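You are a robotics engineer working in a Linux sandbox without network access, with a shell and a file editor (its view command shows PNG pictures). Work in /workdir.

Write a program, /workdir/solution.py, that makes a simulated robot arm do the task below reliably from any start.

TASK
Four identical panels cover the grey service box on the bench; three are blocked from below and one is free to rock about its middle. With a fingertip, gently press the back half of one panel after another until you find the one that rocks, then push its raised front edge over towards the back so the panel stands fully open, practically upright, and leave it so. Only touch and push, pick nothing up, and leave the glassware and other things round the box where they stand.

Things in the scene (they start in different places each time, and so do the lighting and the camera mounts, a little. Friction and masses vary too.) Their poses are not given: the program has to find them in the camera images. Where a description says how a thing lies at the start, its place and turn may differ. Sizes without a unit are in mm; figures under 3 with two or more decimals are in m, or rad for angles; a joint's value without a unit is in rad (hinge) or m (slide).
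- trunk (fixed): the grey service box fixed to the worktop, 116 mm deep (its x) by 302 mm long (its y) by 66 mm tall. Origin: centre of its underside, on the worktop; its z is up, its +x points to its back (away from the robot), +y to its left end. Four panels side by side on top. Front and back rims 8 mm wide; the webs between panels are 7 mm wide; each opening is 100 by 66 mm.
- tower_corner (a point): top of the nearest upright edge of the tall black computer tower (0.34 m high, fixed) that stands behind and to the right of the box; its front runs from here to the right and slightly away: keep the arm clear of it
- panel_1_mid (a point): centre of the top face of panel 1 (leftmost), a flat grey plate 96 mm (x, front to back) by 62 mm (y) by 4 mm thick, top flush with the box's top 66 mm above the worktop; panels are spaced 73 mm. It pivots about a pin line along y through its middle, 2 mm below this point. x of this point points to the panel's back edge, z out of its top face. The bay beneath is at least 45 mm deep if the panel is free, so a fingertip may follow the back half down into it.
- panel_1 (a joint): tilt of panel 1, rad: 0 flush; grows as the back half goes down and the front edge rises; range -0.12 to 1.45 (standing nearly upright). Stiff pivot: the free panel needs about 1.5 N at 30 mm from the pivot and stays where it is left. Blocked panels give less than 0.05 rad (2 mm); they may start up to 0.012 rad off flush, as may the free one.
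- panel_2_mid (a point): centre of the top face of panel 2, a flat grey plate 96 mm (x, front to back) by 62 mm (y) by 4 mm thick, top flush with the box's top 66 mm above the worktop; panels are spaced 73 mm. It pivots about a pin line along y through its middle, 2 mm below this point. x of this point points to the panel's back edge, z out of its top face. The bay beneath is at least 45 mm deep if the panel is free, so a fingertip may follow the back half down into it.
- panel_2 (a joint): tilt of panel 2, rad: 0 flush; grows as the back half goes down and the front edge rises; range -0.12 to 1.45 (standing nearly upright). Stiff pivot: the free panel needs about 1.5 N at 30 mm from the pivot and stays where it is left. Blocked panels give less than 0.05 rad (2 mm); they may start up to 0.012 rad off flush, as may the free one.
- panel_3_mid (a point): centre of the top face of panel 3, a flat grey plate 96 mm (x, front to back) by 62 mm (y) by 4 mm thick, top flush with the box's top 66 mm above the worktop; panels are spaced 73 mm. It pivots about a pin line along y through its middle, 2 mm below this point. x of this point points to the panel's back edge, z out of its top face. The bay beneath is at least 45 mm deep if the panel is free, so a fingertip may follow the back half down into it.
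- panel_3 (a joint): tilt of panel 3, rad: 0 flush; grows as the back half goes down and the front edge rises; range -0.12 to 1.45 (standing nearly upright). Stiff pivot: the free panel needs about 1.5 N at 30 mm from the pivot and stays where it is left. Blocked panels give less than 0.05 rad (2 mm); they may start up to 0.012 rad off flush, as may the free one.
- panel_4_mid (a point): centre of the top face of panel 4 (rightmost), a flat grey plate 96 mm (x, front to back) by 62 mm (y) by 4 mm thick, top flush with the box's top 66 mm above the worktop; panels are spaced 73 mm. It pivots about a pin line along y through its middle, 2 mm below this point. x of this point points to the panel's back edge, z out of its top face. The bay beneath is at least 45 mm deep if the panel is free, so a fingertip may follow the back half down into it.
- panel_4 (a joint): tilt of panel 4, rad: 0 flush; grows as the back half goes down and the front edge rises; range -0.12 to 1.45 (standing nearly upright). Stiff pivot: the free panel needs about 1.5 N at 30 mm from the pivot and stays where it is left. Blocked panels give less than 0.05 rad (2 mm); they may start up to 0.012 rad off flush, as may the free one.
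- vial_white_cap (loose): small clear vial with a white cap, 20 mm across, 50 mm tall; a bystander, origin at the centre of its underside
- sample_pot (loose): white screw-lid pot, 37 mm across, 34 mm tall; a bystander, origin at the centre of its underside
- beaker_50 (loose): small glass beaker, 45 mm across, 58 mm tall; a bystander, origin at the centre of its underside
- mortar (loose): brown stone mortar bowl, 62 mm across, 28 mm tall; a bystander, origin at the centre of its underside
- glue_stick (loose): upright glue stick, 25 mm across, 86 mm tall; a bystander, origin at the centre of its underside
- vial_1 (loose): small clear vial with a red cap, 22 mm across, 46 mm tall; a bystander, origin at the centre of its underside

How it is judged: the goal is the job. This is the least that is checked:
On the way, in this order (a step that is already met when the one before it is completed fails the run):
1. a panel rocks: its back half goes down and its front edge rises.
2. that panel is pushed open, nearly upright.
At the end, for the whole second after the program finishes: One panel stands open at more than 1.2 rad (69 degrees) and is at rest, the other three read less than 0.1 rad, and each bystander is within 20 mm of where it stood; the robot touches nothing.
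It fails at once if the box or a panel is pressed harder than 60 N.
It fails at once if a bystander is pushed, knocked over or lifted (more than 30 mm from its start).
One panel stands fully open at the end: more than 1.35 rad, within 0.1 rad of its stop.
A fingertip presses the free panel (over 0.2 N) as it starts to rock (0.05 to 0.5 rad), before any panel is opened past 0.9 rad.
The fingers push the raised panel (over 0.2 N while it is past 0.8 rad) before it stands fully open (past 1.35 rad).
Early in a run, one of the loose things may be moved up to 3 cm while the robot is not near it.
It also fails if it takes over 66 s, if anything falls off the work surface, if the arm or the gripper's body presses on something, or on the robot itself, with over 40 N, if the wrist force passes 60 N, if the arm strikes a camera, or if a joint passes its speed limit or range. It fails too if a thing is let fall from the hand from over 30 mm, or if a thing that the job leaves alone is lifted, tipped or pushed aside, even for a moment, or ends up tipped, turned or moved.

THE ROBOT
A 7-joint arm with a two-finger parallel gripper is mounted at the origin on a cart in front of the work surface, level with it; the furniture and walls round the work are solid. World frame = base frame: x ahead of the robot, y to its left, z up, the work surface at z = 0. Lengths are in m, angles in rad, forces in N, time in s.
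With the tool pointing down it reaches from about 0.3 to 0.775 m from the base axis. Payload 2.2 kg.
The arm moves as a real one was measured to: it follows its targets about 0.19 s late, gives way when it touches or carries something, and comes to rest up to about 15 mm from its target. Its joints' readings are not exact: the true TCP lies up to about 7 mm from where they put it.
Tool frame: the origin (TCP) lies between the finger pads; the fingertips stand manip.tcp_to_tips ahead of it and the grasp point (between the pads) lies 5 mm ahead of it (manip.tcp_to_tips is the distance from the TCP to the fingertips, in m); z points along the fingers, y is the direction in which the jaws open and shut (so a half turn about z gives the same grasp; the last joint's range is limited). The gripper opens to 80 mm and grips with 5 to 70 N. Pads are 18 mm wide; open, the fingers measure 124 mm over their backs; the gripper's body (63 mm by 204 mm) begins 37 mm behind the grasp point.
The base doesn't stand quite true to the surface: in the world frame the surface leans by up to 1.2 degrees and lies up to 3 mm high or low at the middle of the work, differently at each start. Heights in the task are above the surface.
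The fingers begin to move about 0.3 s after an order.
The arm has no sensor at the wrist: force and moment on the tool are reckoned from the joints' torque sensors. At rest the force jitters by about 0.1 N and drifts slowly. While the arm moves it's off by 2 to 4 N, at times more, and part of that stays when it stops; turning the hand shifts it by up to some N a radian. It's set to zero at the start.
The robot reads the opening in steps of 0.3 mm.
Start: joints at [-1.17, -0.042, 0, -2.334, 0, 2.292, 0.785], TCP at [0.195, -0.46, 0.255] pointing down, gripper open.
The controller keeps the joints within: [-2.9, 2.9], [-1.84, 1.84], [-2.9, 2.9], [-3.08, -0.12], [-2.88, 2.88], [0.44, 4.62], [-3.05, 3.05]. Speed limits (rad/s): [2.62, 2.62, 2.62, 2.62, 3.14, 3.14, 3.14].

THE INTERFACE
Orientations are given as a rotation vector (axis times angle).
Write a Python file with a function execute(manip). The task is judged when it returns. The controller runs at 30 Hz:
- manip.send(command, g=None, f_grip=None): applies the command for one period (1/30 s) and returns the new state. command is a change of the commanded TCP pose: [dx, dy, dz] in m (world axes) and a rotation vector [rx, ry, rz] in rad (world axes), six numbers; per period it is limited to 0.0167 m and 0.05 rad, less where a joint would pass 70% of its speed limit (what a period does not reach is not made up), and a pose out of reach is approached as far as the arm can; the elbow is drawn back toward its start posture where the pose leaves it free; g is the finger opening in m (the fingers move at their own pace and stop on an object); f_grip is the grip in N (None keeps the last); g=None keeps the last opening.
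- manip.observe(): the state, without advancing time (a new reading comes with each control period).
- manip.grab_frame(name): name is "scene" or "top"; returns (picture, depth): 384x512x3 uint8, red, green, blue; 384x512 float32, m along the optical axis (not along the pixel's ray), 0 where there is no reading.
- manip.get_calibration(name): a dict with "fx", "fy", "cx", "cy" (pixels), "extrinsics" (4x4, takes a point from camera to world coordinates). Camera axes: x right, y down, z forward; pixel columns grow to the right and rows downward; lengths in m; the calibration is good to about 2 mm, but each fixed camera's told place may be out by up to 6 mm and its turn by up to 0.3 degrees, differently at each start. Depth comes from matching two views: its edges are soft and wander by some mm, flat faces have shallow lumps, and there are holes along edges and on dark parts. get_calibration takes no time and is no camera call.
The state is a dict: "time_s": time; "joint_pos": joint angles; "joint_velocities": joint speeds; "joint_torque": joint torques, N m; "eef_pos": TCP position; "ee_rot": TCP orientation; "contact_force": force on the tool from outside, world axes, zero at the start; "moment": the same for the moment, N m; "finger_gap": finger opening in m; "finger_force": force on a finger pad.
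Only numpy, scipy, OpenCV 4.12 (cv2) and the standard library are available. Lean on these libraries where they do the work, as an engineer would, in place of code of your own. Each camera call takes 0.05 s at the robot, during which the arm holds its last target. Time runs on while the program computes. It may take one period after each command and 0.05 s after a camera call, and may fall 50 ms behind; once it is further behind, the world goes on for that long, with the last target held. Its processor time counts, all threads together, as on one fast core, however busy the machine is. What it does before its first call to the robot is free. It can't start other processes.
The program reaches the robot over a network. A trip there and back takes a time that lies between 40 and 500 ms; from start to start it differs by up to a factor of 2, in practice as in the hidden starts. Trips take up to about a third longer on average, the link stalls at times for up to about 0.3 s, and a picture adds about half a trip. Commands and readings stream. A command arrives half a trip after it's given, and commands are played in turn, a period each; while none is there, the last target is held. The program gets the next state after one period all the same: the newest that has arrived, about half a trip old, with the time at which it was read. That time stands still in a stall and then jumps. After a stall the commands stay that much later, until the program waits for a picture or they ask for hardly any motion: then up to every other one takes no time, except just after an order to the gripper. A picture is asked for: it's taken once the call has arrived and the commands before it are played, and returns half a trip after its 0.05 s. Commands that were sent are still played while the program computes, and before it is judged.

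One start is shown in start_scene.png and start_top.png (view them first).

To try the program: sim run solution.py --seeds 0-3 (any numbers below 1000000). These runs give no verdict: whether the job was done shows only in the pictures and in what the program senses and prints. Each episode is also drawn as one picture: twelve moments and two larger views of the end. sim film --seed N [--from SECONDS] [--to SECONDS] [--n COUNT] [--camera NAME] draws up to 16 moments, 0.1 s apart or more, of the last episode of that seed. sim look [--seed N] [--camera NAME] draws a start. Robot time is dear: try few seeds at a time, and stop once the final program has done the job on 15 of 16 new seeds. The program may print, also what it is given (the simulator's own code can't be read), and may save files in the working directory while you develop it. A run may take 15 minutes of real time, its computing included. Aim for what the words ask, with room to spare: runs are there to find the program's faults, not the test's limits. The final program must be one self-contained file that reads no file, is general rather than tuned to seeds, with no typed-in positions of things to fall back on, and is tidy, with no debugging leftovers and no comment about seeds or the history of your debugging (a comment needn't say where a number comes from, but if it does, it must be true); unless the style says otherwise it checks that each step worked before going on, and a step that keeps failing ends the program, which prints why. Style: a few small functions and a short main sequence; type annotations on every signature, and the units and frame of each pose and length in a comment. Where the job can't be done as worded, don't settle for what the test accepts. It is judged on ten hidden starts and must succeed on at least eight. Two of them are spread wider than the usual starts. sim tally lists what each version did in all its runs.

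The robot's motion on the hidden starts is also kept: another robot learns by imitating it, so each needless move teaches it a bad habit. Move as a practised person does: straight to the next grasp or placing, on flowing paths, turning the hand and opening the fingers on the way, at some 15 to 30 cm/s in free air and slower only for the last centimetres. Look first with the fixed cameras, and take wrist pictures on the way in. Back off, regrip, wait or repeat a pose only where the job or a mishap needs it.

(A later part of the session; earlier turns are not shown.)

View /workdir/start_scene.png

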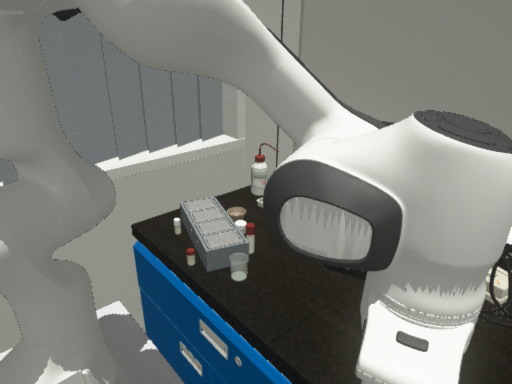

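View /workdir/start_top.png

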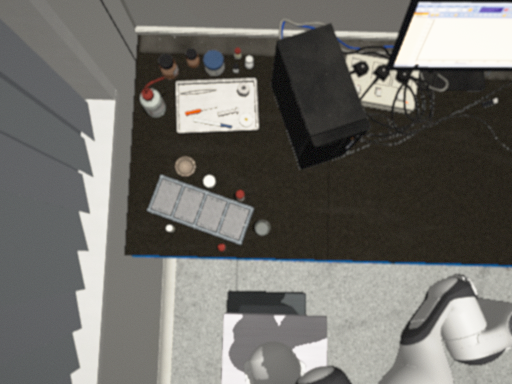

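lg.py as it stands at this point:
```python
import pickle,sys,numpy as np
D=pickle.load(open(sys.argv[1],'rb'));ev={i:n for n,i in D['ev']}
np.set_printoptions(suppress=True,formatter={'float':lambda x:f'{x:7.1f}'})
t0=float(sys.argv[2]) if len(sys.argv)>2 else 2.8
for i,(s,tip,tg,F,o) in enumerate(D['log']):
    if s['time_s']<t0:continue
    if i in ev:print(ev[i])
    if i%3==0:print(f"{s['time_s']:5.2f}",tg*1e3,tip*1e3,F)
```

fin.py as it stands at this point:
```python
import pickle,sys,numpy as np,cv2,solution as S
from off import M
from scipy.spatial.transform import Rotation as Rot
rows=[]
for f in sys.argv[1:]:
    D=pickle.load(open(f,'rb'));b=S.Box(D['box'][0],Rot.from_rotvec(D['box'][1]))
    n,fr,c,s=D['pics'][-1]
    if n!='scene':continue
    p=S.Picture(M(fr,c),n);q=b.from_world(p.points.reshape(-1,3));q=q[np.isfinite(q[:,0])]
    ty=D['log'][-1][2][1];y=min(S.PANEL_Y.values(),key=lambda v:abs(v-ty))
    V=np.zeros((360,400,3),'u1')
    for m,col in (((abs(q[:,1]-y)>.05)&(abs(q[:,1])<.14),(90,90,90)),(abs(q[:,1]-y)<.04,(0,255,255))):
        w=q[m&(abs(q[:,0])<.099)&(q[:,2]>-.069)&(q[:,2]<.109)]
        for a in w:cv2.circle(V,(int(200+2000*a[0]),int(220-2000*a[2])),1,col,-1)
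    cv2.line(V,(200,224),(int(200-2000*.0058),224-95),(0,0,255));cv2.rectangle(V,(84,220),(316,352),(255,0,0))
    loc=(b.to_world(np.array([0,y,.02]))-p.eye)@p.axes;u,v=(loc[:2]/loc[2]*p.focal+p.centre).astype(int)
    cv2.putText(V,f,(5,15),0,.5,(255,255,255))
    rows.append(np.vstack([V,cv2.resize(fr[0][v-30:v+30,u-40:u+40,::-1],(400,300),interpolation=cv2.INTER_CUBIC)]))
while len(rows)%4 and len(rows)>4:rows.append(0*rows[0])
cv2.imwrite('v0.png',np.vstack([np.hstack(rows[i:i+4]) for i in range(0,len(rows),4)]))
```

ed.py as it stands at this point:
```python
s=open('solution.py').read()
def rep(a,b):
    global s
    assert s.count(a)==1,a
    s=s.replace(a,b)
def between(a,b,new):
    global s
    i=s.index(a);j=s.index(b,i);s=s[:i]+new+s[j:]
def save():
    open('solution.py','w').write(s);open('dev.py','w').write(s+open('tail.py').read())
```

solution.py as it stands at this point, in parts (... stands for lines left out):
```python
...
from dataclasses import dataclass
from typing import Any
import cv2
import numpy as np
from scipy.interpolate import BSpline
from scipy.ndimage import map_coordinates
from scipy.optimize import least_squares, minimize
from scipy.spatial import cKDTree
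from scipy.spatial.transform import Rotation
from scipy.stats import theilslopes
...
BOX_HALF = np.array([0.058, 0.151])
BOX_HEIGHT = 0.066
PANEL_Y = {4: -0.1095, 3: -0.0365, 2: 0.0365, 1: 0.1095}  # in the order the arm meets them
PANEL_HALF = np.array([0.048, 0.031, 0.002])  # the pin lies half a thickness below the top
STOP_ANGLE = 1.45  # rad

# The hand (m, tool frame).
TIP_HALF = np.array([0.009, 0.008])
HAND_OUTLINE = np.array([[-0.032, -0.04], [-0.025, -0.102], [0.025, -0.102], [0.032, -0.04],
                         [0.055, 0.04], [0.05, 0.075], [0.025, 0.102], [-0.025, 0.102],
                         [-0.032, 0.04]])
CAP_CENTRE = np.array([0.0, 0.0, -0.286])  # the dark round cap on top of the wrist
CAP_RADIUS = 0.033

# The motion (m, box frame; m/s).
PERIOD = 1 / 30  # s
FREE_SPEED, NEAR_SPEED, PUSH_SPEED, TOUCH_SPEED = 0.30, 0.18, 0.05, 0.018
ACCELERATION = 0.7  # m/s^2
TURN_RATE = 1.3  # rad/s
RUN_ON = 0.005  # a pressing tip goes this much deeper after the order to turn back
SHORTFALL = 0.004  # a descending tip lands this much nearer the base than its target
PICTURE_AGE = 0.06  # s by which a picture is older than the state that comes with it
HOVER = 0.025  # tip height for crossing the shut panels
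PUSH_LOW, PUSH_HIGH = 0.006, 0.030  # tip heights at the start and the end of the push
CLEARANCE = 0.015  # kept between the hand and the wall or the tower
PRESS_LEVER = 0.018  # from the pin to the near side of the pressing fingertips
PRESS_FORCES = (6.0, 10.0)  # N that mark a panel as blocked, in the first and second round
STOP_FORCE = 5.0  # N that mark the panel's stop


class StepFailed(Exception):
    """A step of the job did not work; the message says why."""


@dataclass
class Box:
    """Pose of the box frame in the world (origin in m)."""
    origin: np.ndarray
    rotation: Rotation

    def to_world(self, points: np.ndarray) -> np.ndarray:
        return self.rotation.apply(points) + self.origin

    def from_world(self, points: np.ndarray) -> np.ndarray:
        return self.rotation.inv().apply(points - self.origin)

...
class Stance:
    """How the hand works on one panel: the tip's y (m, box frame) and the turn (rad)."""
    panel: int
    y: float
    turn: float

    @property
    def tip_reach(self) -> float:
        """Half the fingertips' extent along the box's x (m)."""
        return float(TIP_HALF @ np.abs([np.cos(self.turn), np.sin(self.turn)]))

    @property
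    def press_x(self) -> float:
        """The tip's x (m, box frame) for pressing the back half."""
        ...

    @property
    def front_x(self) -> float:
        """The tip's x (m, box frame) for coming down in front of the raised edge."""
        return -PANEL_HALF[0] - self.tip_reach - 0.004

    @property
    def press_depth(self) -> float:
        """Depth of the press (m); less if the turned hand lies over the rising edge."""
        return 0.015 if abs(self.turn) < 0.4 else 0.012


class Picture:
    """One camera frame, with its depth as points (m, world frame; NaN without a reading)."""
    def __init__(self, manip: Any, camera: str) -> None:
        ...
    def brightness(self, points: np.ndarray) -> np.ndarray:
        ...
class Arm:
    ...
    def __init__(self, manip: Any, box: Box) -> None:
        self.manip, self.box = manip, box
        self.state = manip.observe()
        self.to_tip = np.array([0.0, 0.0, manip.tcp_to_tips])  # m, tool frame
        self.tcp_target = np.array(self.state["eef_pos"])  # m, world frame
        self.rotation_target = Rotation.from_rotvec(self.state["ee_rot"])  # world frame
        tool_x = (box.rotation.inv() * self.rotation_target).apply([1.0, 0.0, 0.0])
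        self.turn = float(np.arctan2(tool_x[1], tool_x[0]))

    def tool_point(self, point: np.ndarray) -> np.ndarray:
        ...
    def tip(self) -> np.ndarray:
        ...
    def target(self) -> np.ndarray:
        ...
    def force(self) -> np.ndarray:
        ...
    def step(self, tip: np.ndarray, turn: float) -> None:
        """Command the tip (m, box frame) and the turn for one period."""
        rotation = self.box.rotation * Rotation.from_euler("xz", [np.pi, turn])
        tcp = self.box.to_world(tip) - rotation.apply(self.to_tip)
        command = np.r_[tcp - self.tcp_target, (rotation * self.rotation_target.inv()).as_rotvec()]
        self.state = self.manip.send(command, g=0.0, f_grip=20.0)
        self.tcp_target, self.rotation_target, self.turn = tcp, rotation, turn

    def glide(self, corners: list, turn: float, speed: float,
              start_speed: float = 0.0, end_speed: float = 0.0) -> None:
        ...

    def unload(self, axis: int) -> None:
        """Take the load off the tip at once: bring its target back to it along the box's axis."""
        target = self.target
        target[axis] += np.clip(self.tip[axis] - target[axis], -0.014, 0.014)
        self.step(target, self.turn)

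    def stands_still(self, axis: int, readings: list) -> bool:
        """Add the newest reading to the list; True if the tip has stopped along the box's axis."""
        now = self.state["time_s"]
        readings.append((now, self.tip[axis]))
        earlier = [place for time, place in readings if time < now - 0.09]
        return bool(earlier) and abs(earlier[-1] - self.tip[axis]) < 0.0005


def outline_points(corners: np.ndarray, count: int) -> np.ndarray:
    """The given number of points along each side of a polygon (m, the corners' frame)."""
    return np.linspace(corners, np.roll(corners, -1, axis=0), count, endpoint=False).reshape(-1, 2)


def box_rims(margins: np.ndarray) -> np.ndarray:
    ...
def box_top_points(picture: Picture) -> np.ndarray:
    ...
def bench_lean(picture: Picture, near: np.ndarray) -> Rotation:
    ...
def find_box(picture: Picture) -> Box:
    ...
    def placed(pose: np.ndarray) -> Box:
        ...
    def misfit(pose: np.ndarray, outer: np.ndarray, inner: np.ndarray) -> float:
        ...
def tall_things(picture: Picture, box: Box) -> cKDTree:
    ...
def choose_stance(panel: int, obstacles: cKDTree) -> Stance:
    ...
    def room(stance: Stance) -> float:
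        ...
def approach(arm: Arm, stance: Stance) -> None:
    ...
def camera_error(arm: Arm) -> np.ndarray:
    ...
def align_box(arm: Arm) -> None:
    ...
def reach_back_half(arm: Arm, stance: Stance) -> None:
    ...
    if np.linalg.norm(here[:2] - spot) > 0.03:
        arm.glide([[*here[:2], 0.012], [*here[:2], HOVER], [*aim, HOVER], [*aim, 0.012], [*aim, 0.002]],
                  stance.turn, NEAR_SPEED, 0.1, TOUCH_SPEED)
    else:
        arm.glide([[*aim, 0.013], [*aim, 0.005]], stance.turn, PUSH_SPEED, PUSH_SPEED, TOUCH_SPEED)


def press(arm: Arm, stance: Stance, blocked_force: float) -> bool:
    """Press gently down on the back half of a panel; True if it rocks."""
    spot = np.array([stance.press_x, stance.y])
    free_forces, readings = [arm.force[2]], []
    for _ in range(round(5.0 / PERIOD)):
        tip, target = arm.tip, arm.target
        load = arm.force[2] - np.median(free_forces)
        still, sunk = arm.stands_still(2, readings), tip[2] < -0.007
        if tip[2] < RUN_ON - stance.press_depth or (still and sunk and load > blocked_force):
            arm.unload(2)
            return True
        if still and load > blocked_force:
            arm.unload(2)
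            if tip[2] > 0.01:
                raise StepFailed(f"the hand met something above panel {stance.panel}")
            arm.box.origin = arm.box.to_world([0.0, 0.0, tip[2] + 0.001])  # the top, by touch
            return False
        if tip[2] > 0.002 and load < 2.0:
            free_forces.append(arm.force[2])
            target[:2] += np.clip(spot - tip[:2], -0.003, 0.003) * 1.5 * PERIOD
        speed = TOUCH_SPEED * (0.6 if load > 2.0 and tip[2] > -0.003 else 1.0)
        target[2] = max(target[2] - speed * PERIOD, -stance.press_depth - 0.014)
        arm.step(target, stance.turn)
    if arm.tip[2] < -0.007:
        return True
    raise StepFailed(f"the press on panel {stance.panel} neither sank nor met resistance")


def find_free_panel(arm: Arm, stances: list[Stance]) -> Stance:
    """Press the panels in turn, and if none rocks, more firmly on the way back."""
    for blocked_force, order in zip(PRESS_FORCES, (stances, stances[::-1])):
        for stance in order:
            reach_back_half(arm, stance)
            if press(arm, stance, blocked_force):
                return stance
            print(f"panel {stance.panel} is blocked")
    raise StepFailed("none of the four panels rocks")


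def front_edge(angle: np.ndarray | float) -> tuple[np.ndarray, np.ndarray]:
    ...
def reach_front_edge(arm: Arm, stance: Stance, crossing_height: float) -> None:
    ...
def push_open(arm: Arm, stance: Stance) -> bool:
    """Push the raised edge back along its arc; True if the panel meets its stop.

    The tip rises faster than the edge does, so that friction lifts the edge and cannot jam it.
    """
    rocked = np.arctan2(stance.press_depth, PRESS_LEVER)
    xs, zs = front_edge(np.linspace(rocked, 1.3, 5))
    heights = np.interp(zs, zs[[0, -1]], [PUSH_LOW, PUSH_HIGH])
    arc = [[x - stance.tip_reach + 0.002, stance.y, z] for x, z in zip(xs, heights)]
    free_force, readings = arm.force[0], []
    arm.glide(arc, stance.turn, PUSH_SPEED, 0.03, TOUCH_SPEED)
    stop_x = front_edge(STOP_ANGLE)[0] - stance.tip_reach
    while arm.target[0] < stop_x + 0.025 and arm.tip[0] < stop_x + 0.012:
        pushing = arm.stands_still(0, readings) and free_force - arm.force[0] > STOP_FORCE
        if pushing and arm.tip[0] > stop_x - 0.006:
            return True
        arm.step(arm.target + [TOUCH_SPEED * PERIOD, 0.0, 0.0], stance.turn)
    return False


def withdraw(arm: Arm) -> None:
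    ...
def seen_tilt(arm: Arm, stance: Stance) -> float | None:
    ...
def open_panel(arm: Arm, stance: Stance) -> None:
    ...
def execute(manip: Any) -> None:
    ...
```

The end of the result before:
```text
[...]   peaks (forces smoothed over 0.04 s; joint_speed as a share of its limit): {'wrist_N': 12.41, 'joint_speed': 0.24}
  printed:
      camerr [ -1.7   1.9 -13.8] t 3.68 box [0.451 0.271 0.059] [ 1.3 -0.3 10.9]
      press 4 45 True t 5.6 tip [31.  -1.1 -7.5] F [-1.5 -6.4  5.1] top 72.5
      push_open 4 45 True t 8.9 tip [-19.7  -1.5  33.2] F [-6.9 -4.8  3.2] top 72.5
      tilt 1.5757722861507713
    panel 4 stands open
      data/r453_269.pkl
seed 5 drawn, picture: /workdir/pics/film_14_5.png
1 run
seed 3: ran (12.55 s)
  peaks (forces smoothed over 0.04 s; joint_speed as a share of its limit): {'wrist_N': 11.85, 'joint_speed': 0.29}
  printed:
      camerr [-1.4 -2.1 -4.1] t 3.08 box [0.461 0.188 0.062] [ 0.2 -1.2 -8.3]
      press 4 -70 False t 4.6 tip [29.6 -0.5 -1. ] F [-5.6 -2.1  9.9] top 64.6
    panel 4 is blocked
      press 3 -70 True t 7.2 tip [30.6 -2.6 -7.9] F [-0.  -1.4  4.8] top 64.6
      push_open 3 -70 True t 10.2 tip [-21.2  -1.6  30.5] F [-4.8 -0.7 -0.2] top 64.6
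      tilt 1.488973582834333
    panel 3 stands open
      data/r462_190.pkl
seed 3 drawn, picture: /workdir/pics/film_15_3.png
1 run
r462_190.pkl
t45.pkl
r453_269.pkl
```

```bash
cd /workdir; python3 lg.py data/r453_269.pkl 4.2; python3 lg.py data/r462_190.pkl 6.2;  python3 fin.py data/r453_269.pkl data/r462_190.pkl; sim film --seed 3 --from 6.8 --to 10.5 --n 12
```

View /workdir/v0.png

```text
 4.22 [   34.6  -108.9     2.0] [   29.0  -110.4    15.4] [   -2.3    -5.8     1.0]
 4.33 [   34.7  -108.7     0.2] [   29.7  -110.7    11.7] [   -2.1    -6.0     0.7]
 4.42 [   34.7  -108.6    -1.6] [   30.1  -110.7     8.3] [   -1.7    -5.7     1.5]
 4.51 [   34.7  -108.4    -3.4] [   30.4  -110.7     5.9] [   -1.1    -5.1     1.7]
 4.62 [   34.6  -108.2    -5.2] [   30.8  -110.6     3.8] [   -0.9    -6.1     1.9]
 4.72 [   34.5  -108.1    -7.0] [   31.0  -110.5     2.2] [   -0.6    -5.6     2.2]
 4.83 [   34.5  -108.0    -8.8] [   31.1  -110.5     0.6] [   -0.4    -6.1     1.7]
 4.92 [   34.5  -108.0   -10.6] [   31.0  -110.5    -0.9] [   -0.9    -5.6     1.6]
 5.03 [   34.5  -108.0   -12.4] [   31.1  -110.5    -2.5] [   -1.9    -5.5     4.2]
 5.12 [   34.5  -108.0   -13.5] [   31.1  -110.5    -2.8] [   -1.8    -5.1     4.5]
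 5.22 [   34.5  -108.0   -14.8] [   31.1  -110.5    -3.2] [   -2.0    -5.0     5.1]
 5.33 [   34.5  -108.0   -16.6] [   31.1  -110.5    -3.9] [   -1.9    -5.2     5.1]
 5.42 [   34.5  -108.0   -18.4] [   31.1  -110.5    -4.7] [   -1.4    -5.2     5.1]
 5.52 [   34.5  -108.0   -20.2] [   31.1  -110.5    -5.8] [   -1.5    -5.9     5.0]
 5.62 [   34.5  -108.0   -22.0] [   31.0  -110.6    -7.0] [   -1.5    -6.3     5.2]
 5.72 [   32.1  -108.4    -0.3] [   31.1  -110.5    -8.4] [   -1.1    -6.4     5.0]
 5.83 [   26.6  -109.0    15.5] [   31.5  -110.5    -9.6] [   -0.7    -6.6     4.9]
 5.92 [   19.6  -109.4    31.7] [   32.6  -110.0    -8.8] [   -0.5    -5.9     0.5]
 6.02 [    9.6  -109.5    45.9] [   34.9  -109.6    -3.9] [   -0.1    -5.2    -0.8]
 6.12 [   -6.3  -109.5    53.3] [   35.7  -110.0     6.5] [    0.4    -5.3    -1.7]
 6.22 [  -23.7  -109.5    55.8] [   32.9  -110.7    21.1] [   -0.4    -5.3    -0.8]
 6.33 [  -41.3  -109.5    55.6] [   25.9  -110.9    34.7] [    0.1    -5.2    -0.6]
 6.42 [  -58.4  -109.5    51.7] [   11.2  -110.5    45.8] [    0.4    -4.2     0.4]
 6.50 [  -68.0  -109.5    39.0] [   -6.2  -110.1    49.7] [    1.3    -4.6     0.7]
 6.62 [  -67.5  -109.5    25.4] [  -28.8  -109.9    49.8] [   -0.3    -5.4     0.7]
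 6.72 [  -66.2  -109.5    15.3] [  -46.7  -109.7    45.8] [   -0.4    -5.9     1.5]
 6.82 [  -64.7  -109.5     8.6] [  -58.9  -109.7    37.5] [   -0.5    -5.7     0.5]
push_open
 6.92 [  -62.6  -109.5     6.0] [  -65.1  -109.9    28.8] [   -1.8    -4.9     0.6]
 7.03 [  -57.7  -109.5     6.3] [  -66.5  -110.4    20.9] [   -0.9    -4.3     0.0]
 7.12 [  -52.8  -109.5     7.2] [  -67.0  -111.0    14.0] [   -1.8    -5.2     0.1]
 7.22 [  -48.6  -109.5     9.8] [  -66.0  -111.4    10.0] [   -2.0    -5.5    -0.2]
 7.32 [  -45.8  -109.5    13.9] [  -61.9  -111.4     9.4] [   -2.9    -6.0    -0.9]
 7.42 [  -42.6  -109.5    17.7] [  -55.4  -111.0    10.8] [   -4.7    -6.0    -0.6]
 7.53 [  -39.0  -109.5    21.2] [  -54.4  -111.0    11.3] [   -8.0    -5.8     0.9]
 7.62 [  -35.1  -109.5    24.2] [  -54.1  -111.1    11.6] [   -9.6    -5.9     1.4]
 7.72 [  -30.9  -109.5    26.8] [  -53.5  -111.1    12.4] [  -11.5    -5.9     2.2]
 7.83 [  -26.6  -109.5    29.1] [  -52.0  -111.1    14.8] [  -12.9    -5.6     3.7]
 7.92 [  -24.2  -109.5    30.0] [  -49.3  -111.1    18.6] [  -13.2    -5.6     4.8]
 8.01 [  -22.4  -109.5    30.0] [  -45.3  -111.1    23.2] [  -11.5    -5.3     5.6]
 8.10 [  -20.6  -109.5    30.0] [  -38.1  -111.0    28.1] [   -5.5    -4.7     2.7]
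 8.10 [  -18.8  -109.5    30.0] [  -36.0  -111.0    29.4] [   -4.5    -4.0     1.5]
 8.32 [  -17.0  -109.5    30.0] [  -25.7  -111.0    33.7] [   -3.8    -4.5     1.0]
 8.42 [  -15.2  -109.5    30.0] [  -23.0  -111.0    33.7] [   -2.9    -4.9     1.2]
 8.53 [  -13.4  -109.5    30.0] [  -21.6  -111.0    33.5] [   -2.9    -4.6     1.0]
 8.62 [  -11.6  -109.5    30.0] [  -20.2  -111.0    33.3] [   -2.9    -4.4     1.3]
 8.72 [   -9.8  -109.5    30.0] [  -19.8  -111.0    33.1] [   -5.0    -4.7     3.0]
 8.82 [   -8.0  -109.5    30.0] [  -19.7  -111.0    33.2] [   -6.0    -4.8     2.7]
withdraw
 8.93 [  -19.7  -109.5    30.0] [  -19.7  -111.1    33.3] [   -6.9    -4.9     3.5]
 9.03 [  -29.8  -109.5    37.8] [  -19.6  -111.1    33.3] [   -7.8    -4.8     3.6]
 9.12 [  -36.4  -109.5    52.6] [  -19.5  -111.1    33.3] [   -8.9    -4.6     4.1]
 9.20 [  -39.3  -109.5    65.4] [  -19.9  -111.0    33.1] [   -3.8    -5.0     3.1]
 9.28 [  -40.7  -109.5    75.1] [  -20.8  -110.8    32.7] [   -0.7    -4.8     0.6]
 9.43 [  -41.4  -109.5    81.5] [  -20.8  -110.8    32.7] [   -0.7    -4.8     0.6]
 9.53 [  -41.7  -109.5    84.7] [  -24.9  -110.1    44.9] [   -1.1    -5.3    -0.5]
 6.27 [   32.6   -34.7   -10.2] [   29.4   -40.0    -0.6] [   -0.7    -1.1     3.1]
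 6.37 [   32.6   -34.7   -11.3] [   29.4   -40.0    -0.8] [   -0.6    -1.2     3.1]
 6.47 [   32.6   -34.7   -12.4] [   29.4   -40.0    -1.2] [   -0.7    -1.2     3.6]
 6.57 [   32.6   -34.7   -13.5] [   29.5   -40.0    -1.7] [   -0.8    -1.0     4.3]
 6.67 [   32.6   -34.7   -14.6] [   29.5   -40.0    -2.4] [   -0.4    -0.6     4.5]
 6.76 [   32.6   -34.7   -15.6] [   29.5   -40.0    -3.2] [   -0.6    -0.9     4.9]
 6.87 [   32.6   -34.7   -17.4] [   29.4   -40.0    -4.0] [   -1.2    -1.2     5.2]
 6.96 [   32.6   -34.7   -19.2] [   29.5   -39.9    -4.7] [   -0.9    -1.1     4.8]
 7.08 [   32.6   -34.7   -21.0] [   29.8   -39.7    -5.6] [   -1.0    -1.4     4.9]
 7.16 [   32.6   -34.7   -22.8] [   30.3   -39.4    -6.9] [   -0.4    -1.8     4.6]
 7.27 [   31.7   -34.9    -5.9] [   30.7   -39.0    -8.5] [    0.4    -1.6     4.5]
 7.32 [   27.8   -35.7     8.8] [   31.2   -38.7   -10.0] [   -0.1    -1.4     3.9]
 7.45 [   21.9   -36.3    25.3] [   31.8   -38.0   -10.5] [   -0.2    -1.1    -0.7]
 7.57 [   14.0   -36.5    40.9] [   32.8   -36.8    -8.2] [   -0.1    -1.3    -1.9]
 7.65 [    0.1   -36.5    51.2] [   34.4   -35.3    -2.3] [    0.6    -1.2    -2.8]
 7.78 [  -17.0   -36.5    55.3] [   33.6   -34.6     9.5] [    0.8    -1.1    -2.9]
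 7.87 [  -34.5   -36.5    55.9] [   29.8   -34.0    23.0] [    1.8    -0.7    -2.5]
 7.97 [  -51.9   -36.5    53.7] [   20.4   -32.9    37.0] [    2.0    -0.8    -0.7]
 8.07 [  -65.4   -36.5    43.9] [    6.6   -31.9    45.5] [    1.5    -0.5     0.5]
 8.17 [  -66.4   -36.5    29.4] [  -14.5   -32.2    49.3] [    0.4    -1.9    -1.0]
 8.27 [  -65.2   -36.5    18.2] [  -35.0   -33.4    48.5] [    0.6    -0.9    -1.4]
 8.37 [  -63.7   -36.5    10.5] [  -50.4   -34.1    44.1] [   -0.1    -1.2    -0.6]
push_open
 8.46 [  -62.6   -36.5     6.0] [  -59.8   -35.1    37.4] [    0.4    -1.5    -0.9]
 8.57 [  -57.9   -36.5     6.2] [  -65.9   -36.9    26.2] [   -0.7    -0.9    -1.4]
 8.67 [  -53.0   -36.5     6.8] [  -66.0   -38.4    18.9] [   -0.1     0.1    -1.7]
 8.78 [  -48.4   -36.5     8.7] [  -65.8   -40.2    11.7] [   -1.0     0.5    -1.4]
 8.85 [  -45.4   -36.5    12.6] [  -63.6   -40.6     8.9] [   -1.1    -0.0    -1.3]
 8.95 [  -42.3   -36.5    16.5] [  -58.5   -39.8     8.9] [   -1.1     0.1    -1.7]
 9.07 [  -38.8   -36.5    20.0] [  -53.7   -38.9    10.2] [   -0.5    -0.2    -1.9]
 9.17 [  -35.0   -36.5    23.3] [  -50.9   -38.5    11.4] [   -6.4    -1.9     1.9]
 9.26 [  -30.9   -36.5    26.0] [  -50.6   -38.6    11.8] [   -6.8    -1.9     1.5]
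 9.36 [  -26.5   -36.5    28.4] [  -48.6   -38.6    13.8] [   -7.4    -2.1     1.8]
 9.47 [  -23.4   -36.5    30.0] [  -45.2   -38.7    17.0] [   -6.4    -2.5     1.7]
 9.57 [  -21.6   -36.5    30.0] [  -39.6   -38.7    21.1] [   -4.3    -2.4     1.2]
 9.67 [  -19.8   -36.5    30.0] [  -32.7   -38.8    24.9] [   -2.0    -1.4    -1.5]
 9.77 [  -18.0   -36.5    30.0] [  -27.9   -38.6    27.5] [   -1.2    -1.1    -1.5]
 9.86 [  -16.2   -36.5    30.0] [  -24.6   -38.1    29.4] [   -1.5    -0.9    -1.9]
 9.97 [  -14.4   -36.5    30.0] [  -22.9   -38.0    30.3] [   -1.8    -1.1    -1.4]
10.07 [  -12.6   -36.5    30.0] [  -21.5   -38.0    30.7] [   -2.8    -0.1    -1.6]
10.17 [  -10.8   -36.5    30.0] [  -21.3   -38.0    30.4] [   -4.2    -0.7     0.2]
withdraw
10.27 [   -9.0   -36.5    30.0] [  -21.2   -38.1    30.5] [   -4.8    -0.7    -0.2]
10.37 [  -28.0   -36.5    34.0] [  -21.1   -38.1    30.5] [   -6.0    -0.8     0.2]
10.47 [  -36.3   -36.5    47.8] [  -21.0   -38.2    30.5] [   -6.9    -0.8     0.5]
10.57 [  -40.1   -36.5    61.5] [  -21.5   -38.0    30.3] [   -3.2    -1.8     0.9]
10.67 [  -41.9   -36.5    72.2] [  -22.7   -37.1    30.3] [    0.0    -0.8    -2.0]
10.77 [  -42.8   -36.5    79.7] [  -25.4   -35.3    34.7] [    0.7    -1.1    -3.4]
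10.88 [  -43.1   -36.5    84.0] [  -28.2   -34.0    44.6] [   -0.6    -0.5    -2.2]
picture: /workdir/pics/part_0_3.png
```

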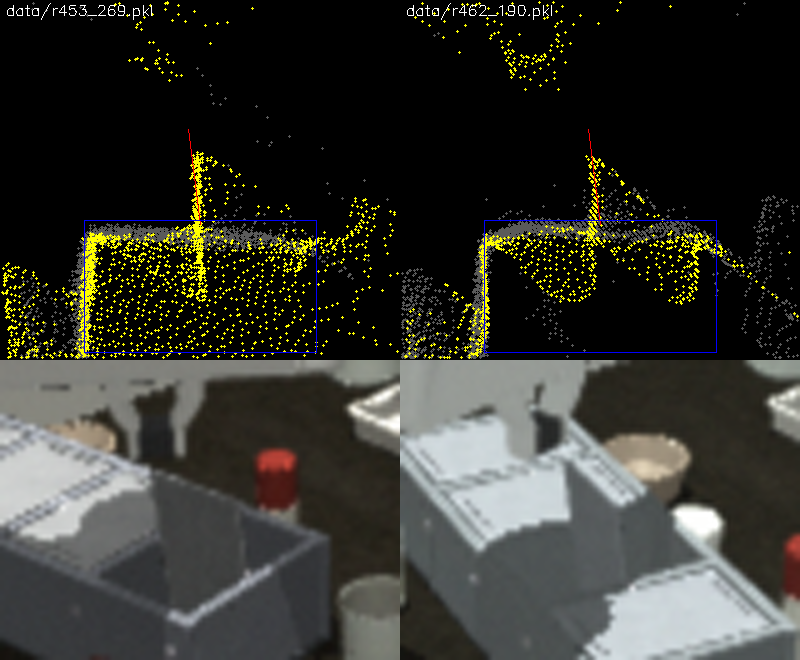

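```bash
cd /workdir; python3 - <<'E'
from ed import *
rep('''TIP_HALF = np.array([0.009, 0.008])
''','''TIP_HALF = np.array([0.009, 0.008])  # half size in x and y of the shut fingers' ends
FINGER_HALF = np.array([0.008, 0.013])  # the same where a raised edge meets them
''')
rep('''RUN_ON = 0.005  # a pressing tip goes this much deeper after the order to turn back''','''RUN_ON = 0.25  # s for which the tip moves on after the order to turn back''')
rep('''PRESS_FORCES''' + ''' = (''','''TOUCH_FORCE = 1.7  # N that mark a touch
PRESS_FORCES = (''')
rep('''    """Pose of the box frame in the world (origin in m)."""
    origin: np.ndarray
    rotation: Rotation
''','''    """Pose of the box frame in the world (origin in m), and by how much its height may be out (m)."""
    origin: np.ndarray
    rotation: Rotation
    height_doubt: float = 0.007

    def set_top(self, height: float) -> None:
        """Move the frame to the height (m, box frame) at which the top was touched."""
        self.origin, self.height_doubt = self.to_world(np.array([0.0, 0.0, height])), 0.0
''')
between('''    @property
    def tip_reach''','''    @property
    def press_depth''','''    def reach(self, half_size: np.ndarray) -> float:
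        """Half the extent along the box's x (m) of a finger section (m, tool frame)."""
        return float(half_size @ np.abs([np.cos(self.turn), np.sin(self.turn)]))

    @property
    def press_x(self) -> float:
        """The tip's x (m, box frame) for pressing the back half."""
        return PRESS_LEVER + self.reach(TIP_HALF)

    @property
    def front_x(self) -> float:
        """The tip's x (m, box frame) for coming down in front of the raised edge."""
        return -PANEL_HALF[0] - self.reach(FINGER_HALF) - 0.004

''')
rep('0.015 if abs(self.turn) < 0.4 else 0.012','0.016 if abs(self.turn) < 0.4 else 0.013')
between('    def stands_still','def outline_points','''    @property
    def velocity(self) -> np.ndarray:
        """The tip's mean velocity over about the last tenth of a second (m/s, box frame)."""
        now, here = self.track[-1]
        then, there = next((entry for entry in reversed(self.track) if entry[0] < now - 0.09), self.track[0])
        return self.box.rotation.inv().apply(here - there) / max(now - then, PERIOD)


''')
rep('''        self.turn = float(np.arctan2(tool_x[1], tool_x[0]))
''','''        self.turn = float(np.arctan2(tool_x[1], tool_x[0]))
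        self.track: list[tuple[float, np.ndarray]] = []  # time (s) and tip (m, world frame)
''')
rep('''        self.tcp_target, self.rotation_target, self.turn = tcp, rotation, turn
''','''        self.track.append((self.state["time_s"], self.tool_point(self.to_tip)))
        self.tcp_target, self.rotation_target, self.turn = tcp, rotation, turn
''')
rep('''ACCELERATION = ''','''STILL_SPEED = 0.004  # below this the tip counts as stopped
ACCELERATION = ''')
between('def press(','def find_free_panel','''def press(arm: Arm, stance: Stance, blocked_force: float) -> bool:
    """Press gently down on the back half of a panel; True if it rocks."""
    spot = np.array([stance.press_x, stance.y])
    free_forces = [arm.force[2]]
    for _ in range(round(5.0 / PERIOD)):
        load = arm.force[2] - np.median(free_forces[-12:])
        if load > TOUCH_FORCE and abs(arm.tip[2]) < arm.box.height_doubt:
            arm.box.set_top(arm.tip[2] + 0.0005)
        tip, target, sinking = arm.tip, arm.target, -arm.velocity[2]
        deep_enough = tip[2] - min(sinking, TOUCH_SPEED) * RUN_ON < -stance.press_depth
        if deep_enough or (sinking < STILL_SPEED and load > blocked_force):
            break
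        if tip[2] > 0.002 - arm.box.height_doubt and load < TOUCH_FORCE:
            free_forces.append(arm.force[2])
            target[:2] += np.clip(spot - tip[:2], -0.003, 0.003) * 1.5 * PERIOD
        speed = TOUCH_SPEED * (0.6 if load > TOUCH_FORCE and tip[2] > -0.002 else 1.0)
        target[2] = max(target[2] - speed * PERIOD, -stance.press_depth - 0.015)
        arm.step(target, stance.turn)
    height = arm.tip[2]
    arm.unload(2)
    if height > 0.01:
        raise StepFailed(f"the hand met something above panel {stance.panel}")
    if height < -0.006 - arm.box.height_doubt:
        return True
    arm.box.set_top(height + 0.001)
    return False


''')
rep('''    rocked = np.arctan2(stance.press_depth, PRESS_LEVER)
''','''    rocked, reach = np.arctan2(stance.press_depth, PRESS_LEVER), stance.reach(FINGER_HALF)
''')
rep('x - stance.tip_reach + 0.002','x - reach')
rep('[0] - stance.tip_reach','[0] - reach')
rep('free_force, readings = arm.force[0], []','free_force = arm.force[0]')
rep('arm.stands_still(0, readings) and','arm.velocity[0] < STILL_SPEED and')
save()
E
for t in 50 ; do (cat dev.py; echo "choose_stance=lambda p,o:Stance(p,PANEL_Y[p],np.radians($t))") > dev$t.py; done
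rm data/r*.pkl; sim run dev50.py --seeds 5; python3 lg.py data/r45*.pkl 4.5;  sim run dev.py --seeds 0-1;sim run dev.py --seeds 6-9
```

```text
seed 5: ran (11.75 s, 0.07 s of it while the program computed)
  peaks (forces smoothed over 0.04 s; joint_speed as a share of its limit): {'wrist_N': 9.68, 'joint_speed': 0.25}
  printed:
      camerr [-3.5  1.6 -9.1] t 3.81 box [0.451 0.271 0.059] [ 1.3 -0.3 10.9]
      press 4 50 True t 5.9 tip [31.8 -0.8 -9.6] F [-0.6 -6.6  5. ] top 70.5
      push_open 4 50 True t 9.4 tip [-21.9  -1.7  32.8] F [-8.  -5.   3.8] top 70.5
      tilt 1.5901088851521665
    panel 4 stands open
      data/r454_270.pkl
seed 5 drawn, picture: /workdir/pics/film_16_5.png
1 run
 4.58 [   34.7  -108.6    -1.0] [   29.6  -110.6     8.9] [   -0.8    -5.4     1.7]
 4.67 [   34.7  -108.4    -2.8] [   30.2  -110.5     6.2] [   -0.8    -6.0     1.9]
 4.78 [   34.7  -108.3    -4.6] [   30.7  -110.5     4.4] [   -0.3    -5.9     1.9]
 4.87 [   34.5  -108.1    -6.4] [   31.0  -110.4     2.9] [   -0.9    -5.9     2.9]
 4.97 [   34.4  -108.0   -10.6] [   31.1  -110.4    -0.6] [   -1.8    -5.9     4.0]
 5.05 [   34.4  -108.0   -11.7] [   31.1  -110.4    -0.9] [   -1.7    -5.5     4.3]
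 5.17 [   34.4  -108.0   -12.8] [   31.1  -110.4    -1.5] [   -1.6    -5.5     4.7]
 5.27 [   34.4  -108.0   -13.8] [   31.2  -110.4    -2.2] [   -1.6    -5.5     5.1]
 5.38 [   34.4  -108.0   -15.6] [   31.2  -110.4    -3.2] [   -1.4    -5.6     4.8]
 5.47 [   34.4  -108.0   -17.4] [   31.1  -110.4    -4.1] [   -1.3    -5.6     4.8]
 5.58 [   34.4  -108.0   -19.2] [   31.0  -110.4    -5.1] [   -1.2    -6.3     4.9]
 5.67 [   34.4  -108.0   -21.0] [   31.0  -110.4    -6.3] [   -1.1    -6.5     4.8]
 5.77 [   34.4  -108.0   -22.8] [   31.3  -110.4    -7.7] [   -0.6    -6.6     5.0]
 5.87 [   34.4  -108.0   -24.6] [   31.7  -110.3    -9.2] [   -0.7    -6.8     4.8]
 5.97 [   32.5  -108.4    -2.9] [   32.2  -110.3   -10.9] [   -0.5    -6.0     4.5]
 6.05 [   27.7  -109.0    13.2] [   32.5  -110.2   -12.3] [   -0.2    -5.5     4.6]
 6.17 [   21.3  -109.4    29.6] [   33.6  -109.8   -11.7] [   -0.2    -5.6     0.1]
 6.27 [   12.0  -109.5    44.5] [   35.6  -109.6    -6.8] [   -1.9    -5.4    -2.4]
 6.38 [   -3.4  -109.5    52.6] [   35.7  -110.1     3.1] [   -0.2    -4.9    -1.4]
 6.47 [  -20.7  -109.5    55.6] [   33.9  -110.7    18.5] [    0.4    -3.8    -1.0]
 6.58 [  -38.4  -109.5    55.9] [   29.4  -111.0    30.5] [    1.6    -4.5     0.3]
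 6.67 [  -55.8  -109.5    53.5] [   14.1  -110.6    45.1] [    0.9    -6.1     0.2]
 6.78 [  -69.8  -109.5    44.0] [   -4.6  -110.2    49.8] [    0.2    -6.1     1.0]
 6.88 [  -70.9  -109.5    29.6] [  -23.8  -110.1    50.3] [   -0.0    -5.7    -0.2]
 6.97 [  -69.7  -109.5    18.3] [  -44.4  -110.0    47.5] [   -0.4    -4.4     0.3]
 7.07 [  -68.3  -109.5    10.5] [  -58.6  -110.0    40.3] [   -1.4    -4.9     0.2]
push_open
 7.17 [  -67.1  -109.5     6.0] [  -65.8  -110.0    32.9] [   -1.4    -5.6     0.5]
 7.28 [  -62.4  -109.5     6.2] [  -69.4  -110.3    23.4] [   -2.0    -5.6     0.5]
 7.38 [  -57.5  -109.5     7.0] [  -69.9  -110.7    16.7] [   -1.9    -5.4     0.3]
 7.47 [  -53.2  -109.5     9.3] [  -69.7  -111.3    10.9] [   -2.3    -5.6    -0.1]
 7.58 [  -50.4  -109.5    13.4] [  -66.3  -111.4     9.4] [   -2.2    -4.9    -0.3]
 7.67 [  -47.2  -109.5    17.2] [  -60.5  -111.2    10.4] [   -1.8    -5.1    -1.2]
 7.78 [  -43.8  -109.5    20.8] [  -54.7  -110.9    12.7] [   -2.6    -5.3    -0.9]
 7.88 [  -40.0  -109.5    24.0] [  -52.3  -110.8    14.1] [   -7.1    -5.7     1.5]
 7.97 [  -35.8  -109.5    26.7] [  -51.6  -110.9    14.9] [   -8.3    -5.5     2.2]
 8.07 [  -31.6  -109.5    29.1] [  -50.3  -110.9    16.5] [   -7.9    -5.3     2.7]
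 8.10 [  -29.3  -109.5    30.0] [  -48.0  -110.9    18.8] [   -7.8    -4.8     3.1]
 8.28 [  -27.5  -109.5    30.0] [  -40.8  -110.9    24.6] [   -6.0    -5.1     2.6]
 8.37 [  -25.7  -109.5    30.0] [  -35.2  -111.0    28.2] [   -2.9    -4.8     0.2]
 8.47 [  -23.9  -109.5    30.0] [  -32.3  -111.0    30.1] [   -2.0    -5.1    -0.6]
 8.57 [  -22.1  -109.5    30.0] [  -30.6  -111.0    31.1] [   -2.1    -4.6    -0.7]
 8.67 [  -20.3  -109.5    30.0] [  -29.3  -111.0    31.4] [   -2.2    -4.9    -0.3]
 8.78 [  -18.5  -109.5    30.0] [  -27.9  -111.0    31.6] [   -2.5    -5.0     0.2]
 8.88 [  -16.7  -109.5    30.0] [  -26.0  -111.1    32.1] [   -2.9    -5.1     0.8]
 8.97 [  -14.9  -109.5    30.0] [  -24.1  -111.1    32.5] [   -3.1    -5.3     0.6]
 9.07 [  -13.1  -109.5    30.0] [  -22.3  -111.1    32.7] [   -4.7    -5.0     1.5]
 9.18 [  -11.3  -109.5    30.0] [  -22.2  -111.1    32.7] [   -5.3    -5.2     2.3]
 9.28 [   -9.5  -109.5    30.0] [  -22.1  -111.1    32.8] [   -5.7    -5.1     2.2]
 9.28 [   -7.7  -109.5    30.0] [  -22.1  -111.1    32.8] [   -6.4    -5.0     2.9]
withdraw
 9.47 [   -5.9  -109.5    30.0] [  -21.9  -111.2    32.8] [   -8.0    -5.0     3.8]
 9.57 [  -26.7  -109.5    34.0] [  -21.8  -111.2    32.9] [   -9.0    -5.3     4.2]
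 9.67 [  -35.0  -109.5    47.8] [  -21.8  -111.2    32.9] [   -9.9    -5.2     4.7]
 9.78 [  -38.7  -109.5    61.5] [  -21.8  -111.2    32.9] [   -9.0    -5.3     5.1]
 9.88 [  -40.5  -109.5    72.2] [  -22.4  -111.1    32.6] [   -4.0    -5.4     4.1]
 9.97 [  -41.4  -109.5    79.7] [  -23.4  -110.9    34.2] [   -0.4    -5.3    -0.7]
10.07 [  -41.8  -109.5    84.0] [  -24.6  -110.5    40.4] [   -0.1    -5.3    -1.4]
seed 0: ran (12.52 s, 0.05 s of it while the program computed)
  peaks (forces smoothed over 0.04 s; joint_speed as a share of its limit): {'wrist_N': 11.54, 'joint_speed': 0.22}
  printed:
      camerr [0.8 4.2 2. ] t 2.88 box [0.484 0.086 0.071] [  0.6  -0.  -21.9]
      press 4 0 False t 4.3 tip [27.9 -0.2 -1. ] F [-9.6 -3.6 10.2] top 70.6
    panel 4 is blocked
      press 3 0 True t 6.9 tip [ 28.4  -1.7 -12.7] F [-5.6 -2.3  3.2] top 70.6
      push_open 3 0 True t 10.3 tip [-14.8  -1.2  31.1] F [-10.1  -4.2   1.4] top 70.6
      tilt 1.5099734741919826
    panel 3 stands open
      data/r483_82.pkl
seed 1: ran (16.42 s)
  peaks (forces smoothed over 0.04 s; joint_speed as a share of its limit): {'wrist_N': 11.59, 'joint_speed': 0.21}
  printed:
      camerr [-6.3  9.5 -5.7] t 3.05 box [0.45  0.125 0.061] [0.3 0.6 6.1]
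      press 4 0 False t 4.4 tip [28.2 -0.8 -1. ] F [-3.1  7.   8.8] top 69.5
    panel 4 is blocked
      press 3 0 False t 6.2 tip [29.8 -2.8 -1. ] F [-2.2  4.9 10.5] top 69.1
    panel 3 is blocked
      press 2 0 False t 8.0 tip [27.  -2.8 -1. ] F [-1.3  4.   8.7] top 69.0
    panel 2 is blocked
      press 1 0 True t 10.6 tip [ 28.3  -2.2 -12.6] F [2.8 5.1 4.3] top 69.0
      push_open 1 0 True t 14.2 tip [-13.5  -1.   32. ] F [-3.5  5.5  1.8] top 69.0
      tilt 1.6989630084331402
    panel 1 stands open
      data/r456_115.pkl
seed 0 drawn, picture: /workdir/pics/film_18_0.png
seed 1 drawn, picture: /workdir/pics/film_18_1.png
2 run
seed 6: ran (15.97 s, 0.05 s of it while the program computed)
  peaks (forces smoothed over 0.04 s; joint_speed as a share of its limit): {'wrist_N': 10.69, 'joint_speed': 0.23}
  printed:
      camerr [-0.7  2.1 -1.3] t 3.84 box [0.539 0.231 0.069] [ 0.5  0.3 24.4]
      press 4 0 False t 5.3 tip [27.5 -0.7 -1. ] F [-11.4   0.4   7.3] top 71.2
    panel 4 is blocked
      press 3 0 False t 7.1 tip [30.3 -3.6 -1. ] F [-8.5  0.5  7.7] top 71.2
    panel 3 is blocked
      press 2 0 True t 9.9 tip [ 29.7  -2.9 -13.2] F [-5.8 -0.   4.1] top 71.2
      push_open 2 0 True t 13.6 tip [-11.2  -2.6  33.5] F [-11.6  -0.9   1.8] top 71.2
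      tilt 1.440528479038033
    panel 2 stands open
      data/r540_229.pkl
seed 7: ran (16.99 s, 0.05 s of it while the program computed)
  peaks (forces smoothed over 0.04 s; joint_speed as a share of its limit): {'wrist_N': 12.17, 'joint_speed': 0.21}
  printed:
      camerr [-0.8  3.5 -7.6] t 3.32 box [0.468 0.143 0.06 ] [ 0.9 -1.1  1.1]
      press 4 0 False t 4.7 tip [28.  -0.7 -1. ] F [-6.8  1.4 10.7] top 69.5
    panel 4 is blocked
      press 3 0 False t 6.4 tip [26.8 -2.9 -1. ] F [-6.4  0.5 10. ] top 69.8
    panel 3 is blocked
      press 2 0 False t 8.2 tip [27.3 -2.9 -1. ] F [-5.1  0.1  8.3] top 69.9
    panel 2 is blocked
      press 1 0 True t 10.9 tip [ 28.4  -2.1 -12.8] F [-2.6  1.5  4.2] top 69.9
      push_open 1 0 True t 14.4 tip [-14.4  -0.6  31.8] F [-6.8  0.3  0.3] top 69.9
      tilt 1.5088903707346928
    panel 1 stands open
      data/r469_139.pkl
seed 8: ran (13.39 s, 0.07 s of it while the program computed)
  peaks (forces smoothed over 0.04 s; joint_speed as a share of its limit): {'wrist_N': 10.79, 'joint_speed': 0.24}
  printed:
      camerr [-2.9  1.1 -5.6] t 3.75 box [0.491 0.25  0.059] [ 0.2  0.1 17.3]
      press 4 0 False t 5.0 tip [27.3 -1.9 -1. ] F [ 2.  -0.2  9.3] top 68.4
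    panel 4 is blocked
      press 3 0 True t 7.6 tip [ 28.1  -2.9 -12.8] F [ 7.2 -1.4  4.4] top 68.4
      push_open 3 0 True t 11.0 tip [-13.7  -2.4  32.9] F [ 1.4 -1.   2.4] top 68.4
      tilt 1.5735099101933503
    panel 3 stands open
      data/r494_249.pkl
seed 9: ran (11.4 s, 0.06 s of it while the program computed)
  peaks (forces smoothed over 0.04 s; joint_speed as a share of its limit): {'wrist_N': 7.98, 'joint_speed': 0.25}
  printed:
      camerr [ 2.6  3.  -2.5] t 3.52 box [0.562 0.205 0.063] [-0.3  0.1  0.5]
      press 4 0 True t 5.8 tip [ 28.   -0.3 -12.3] F [-2.   2.1  2.5] top 66.3
      push_open 4 0 True t 9.1 tip [-16.6  -2.1  33.3] F [-7.9  2.4  1.2] top 66.3
      tilt 1.4705759069385214
    panel 4 stands open
      data/r559_202.pkl
seed 6 drawn, picture: /workdir/pics/film_22_6.png
seed 7 drawn, picture: /workdir/pics/film_22_7.png
seed 8 drawn, picture: /workdir/pics/film_22_8.png
seed 9 drawn, picture: /workdir/pics/film_22_9.png
4 run
```

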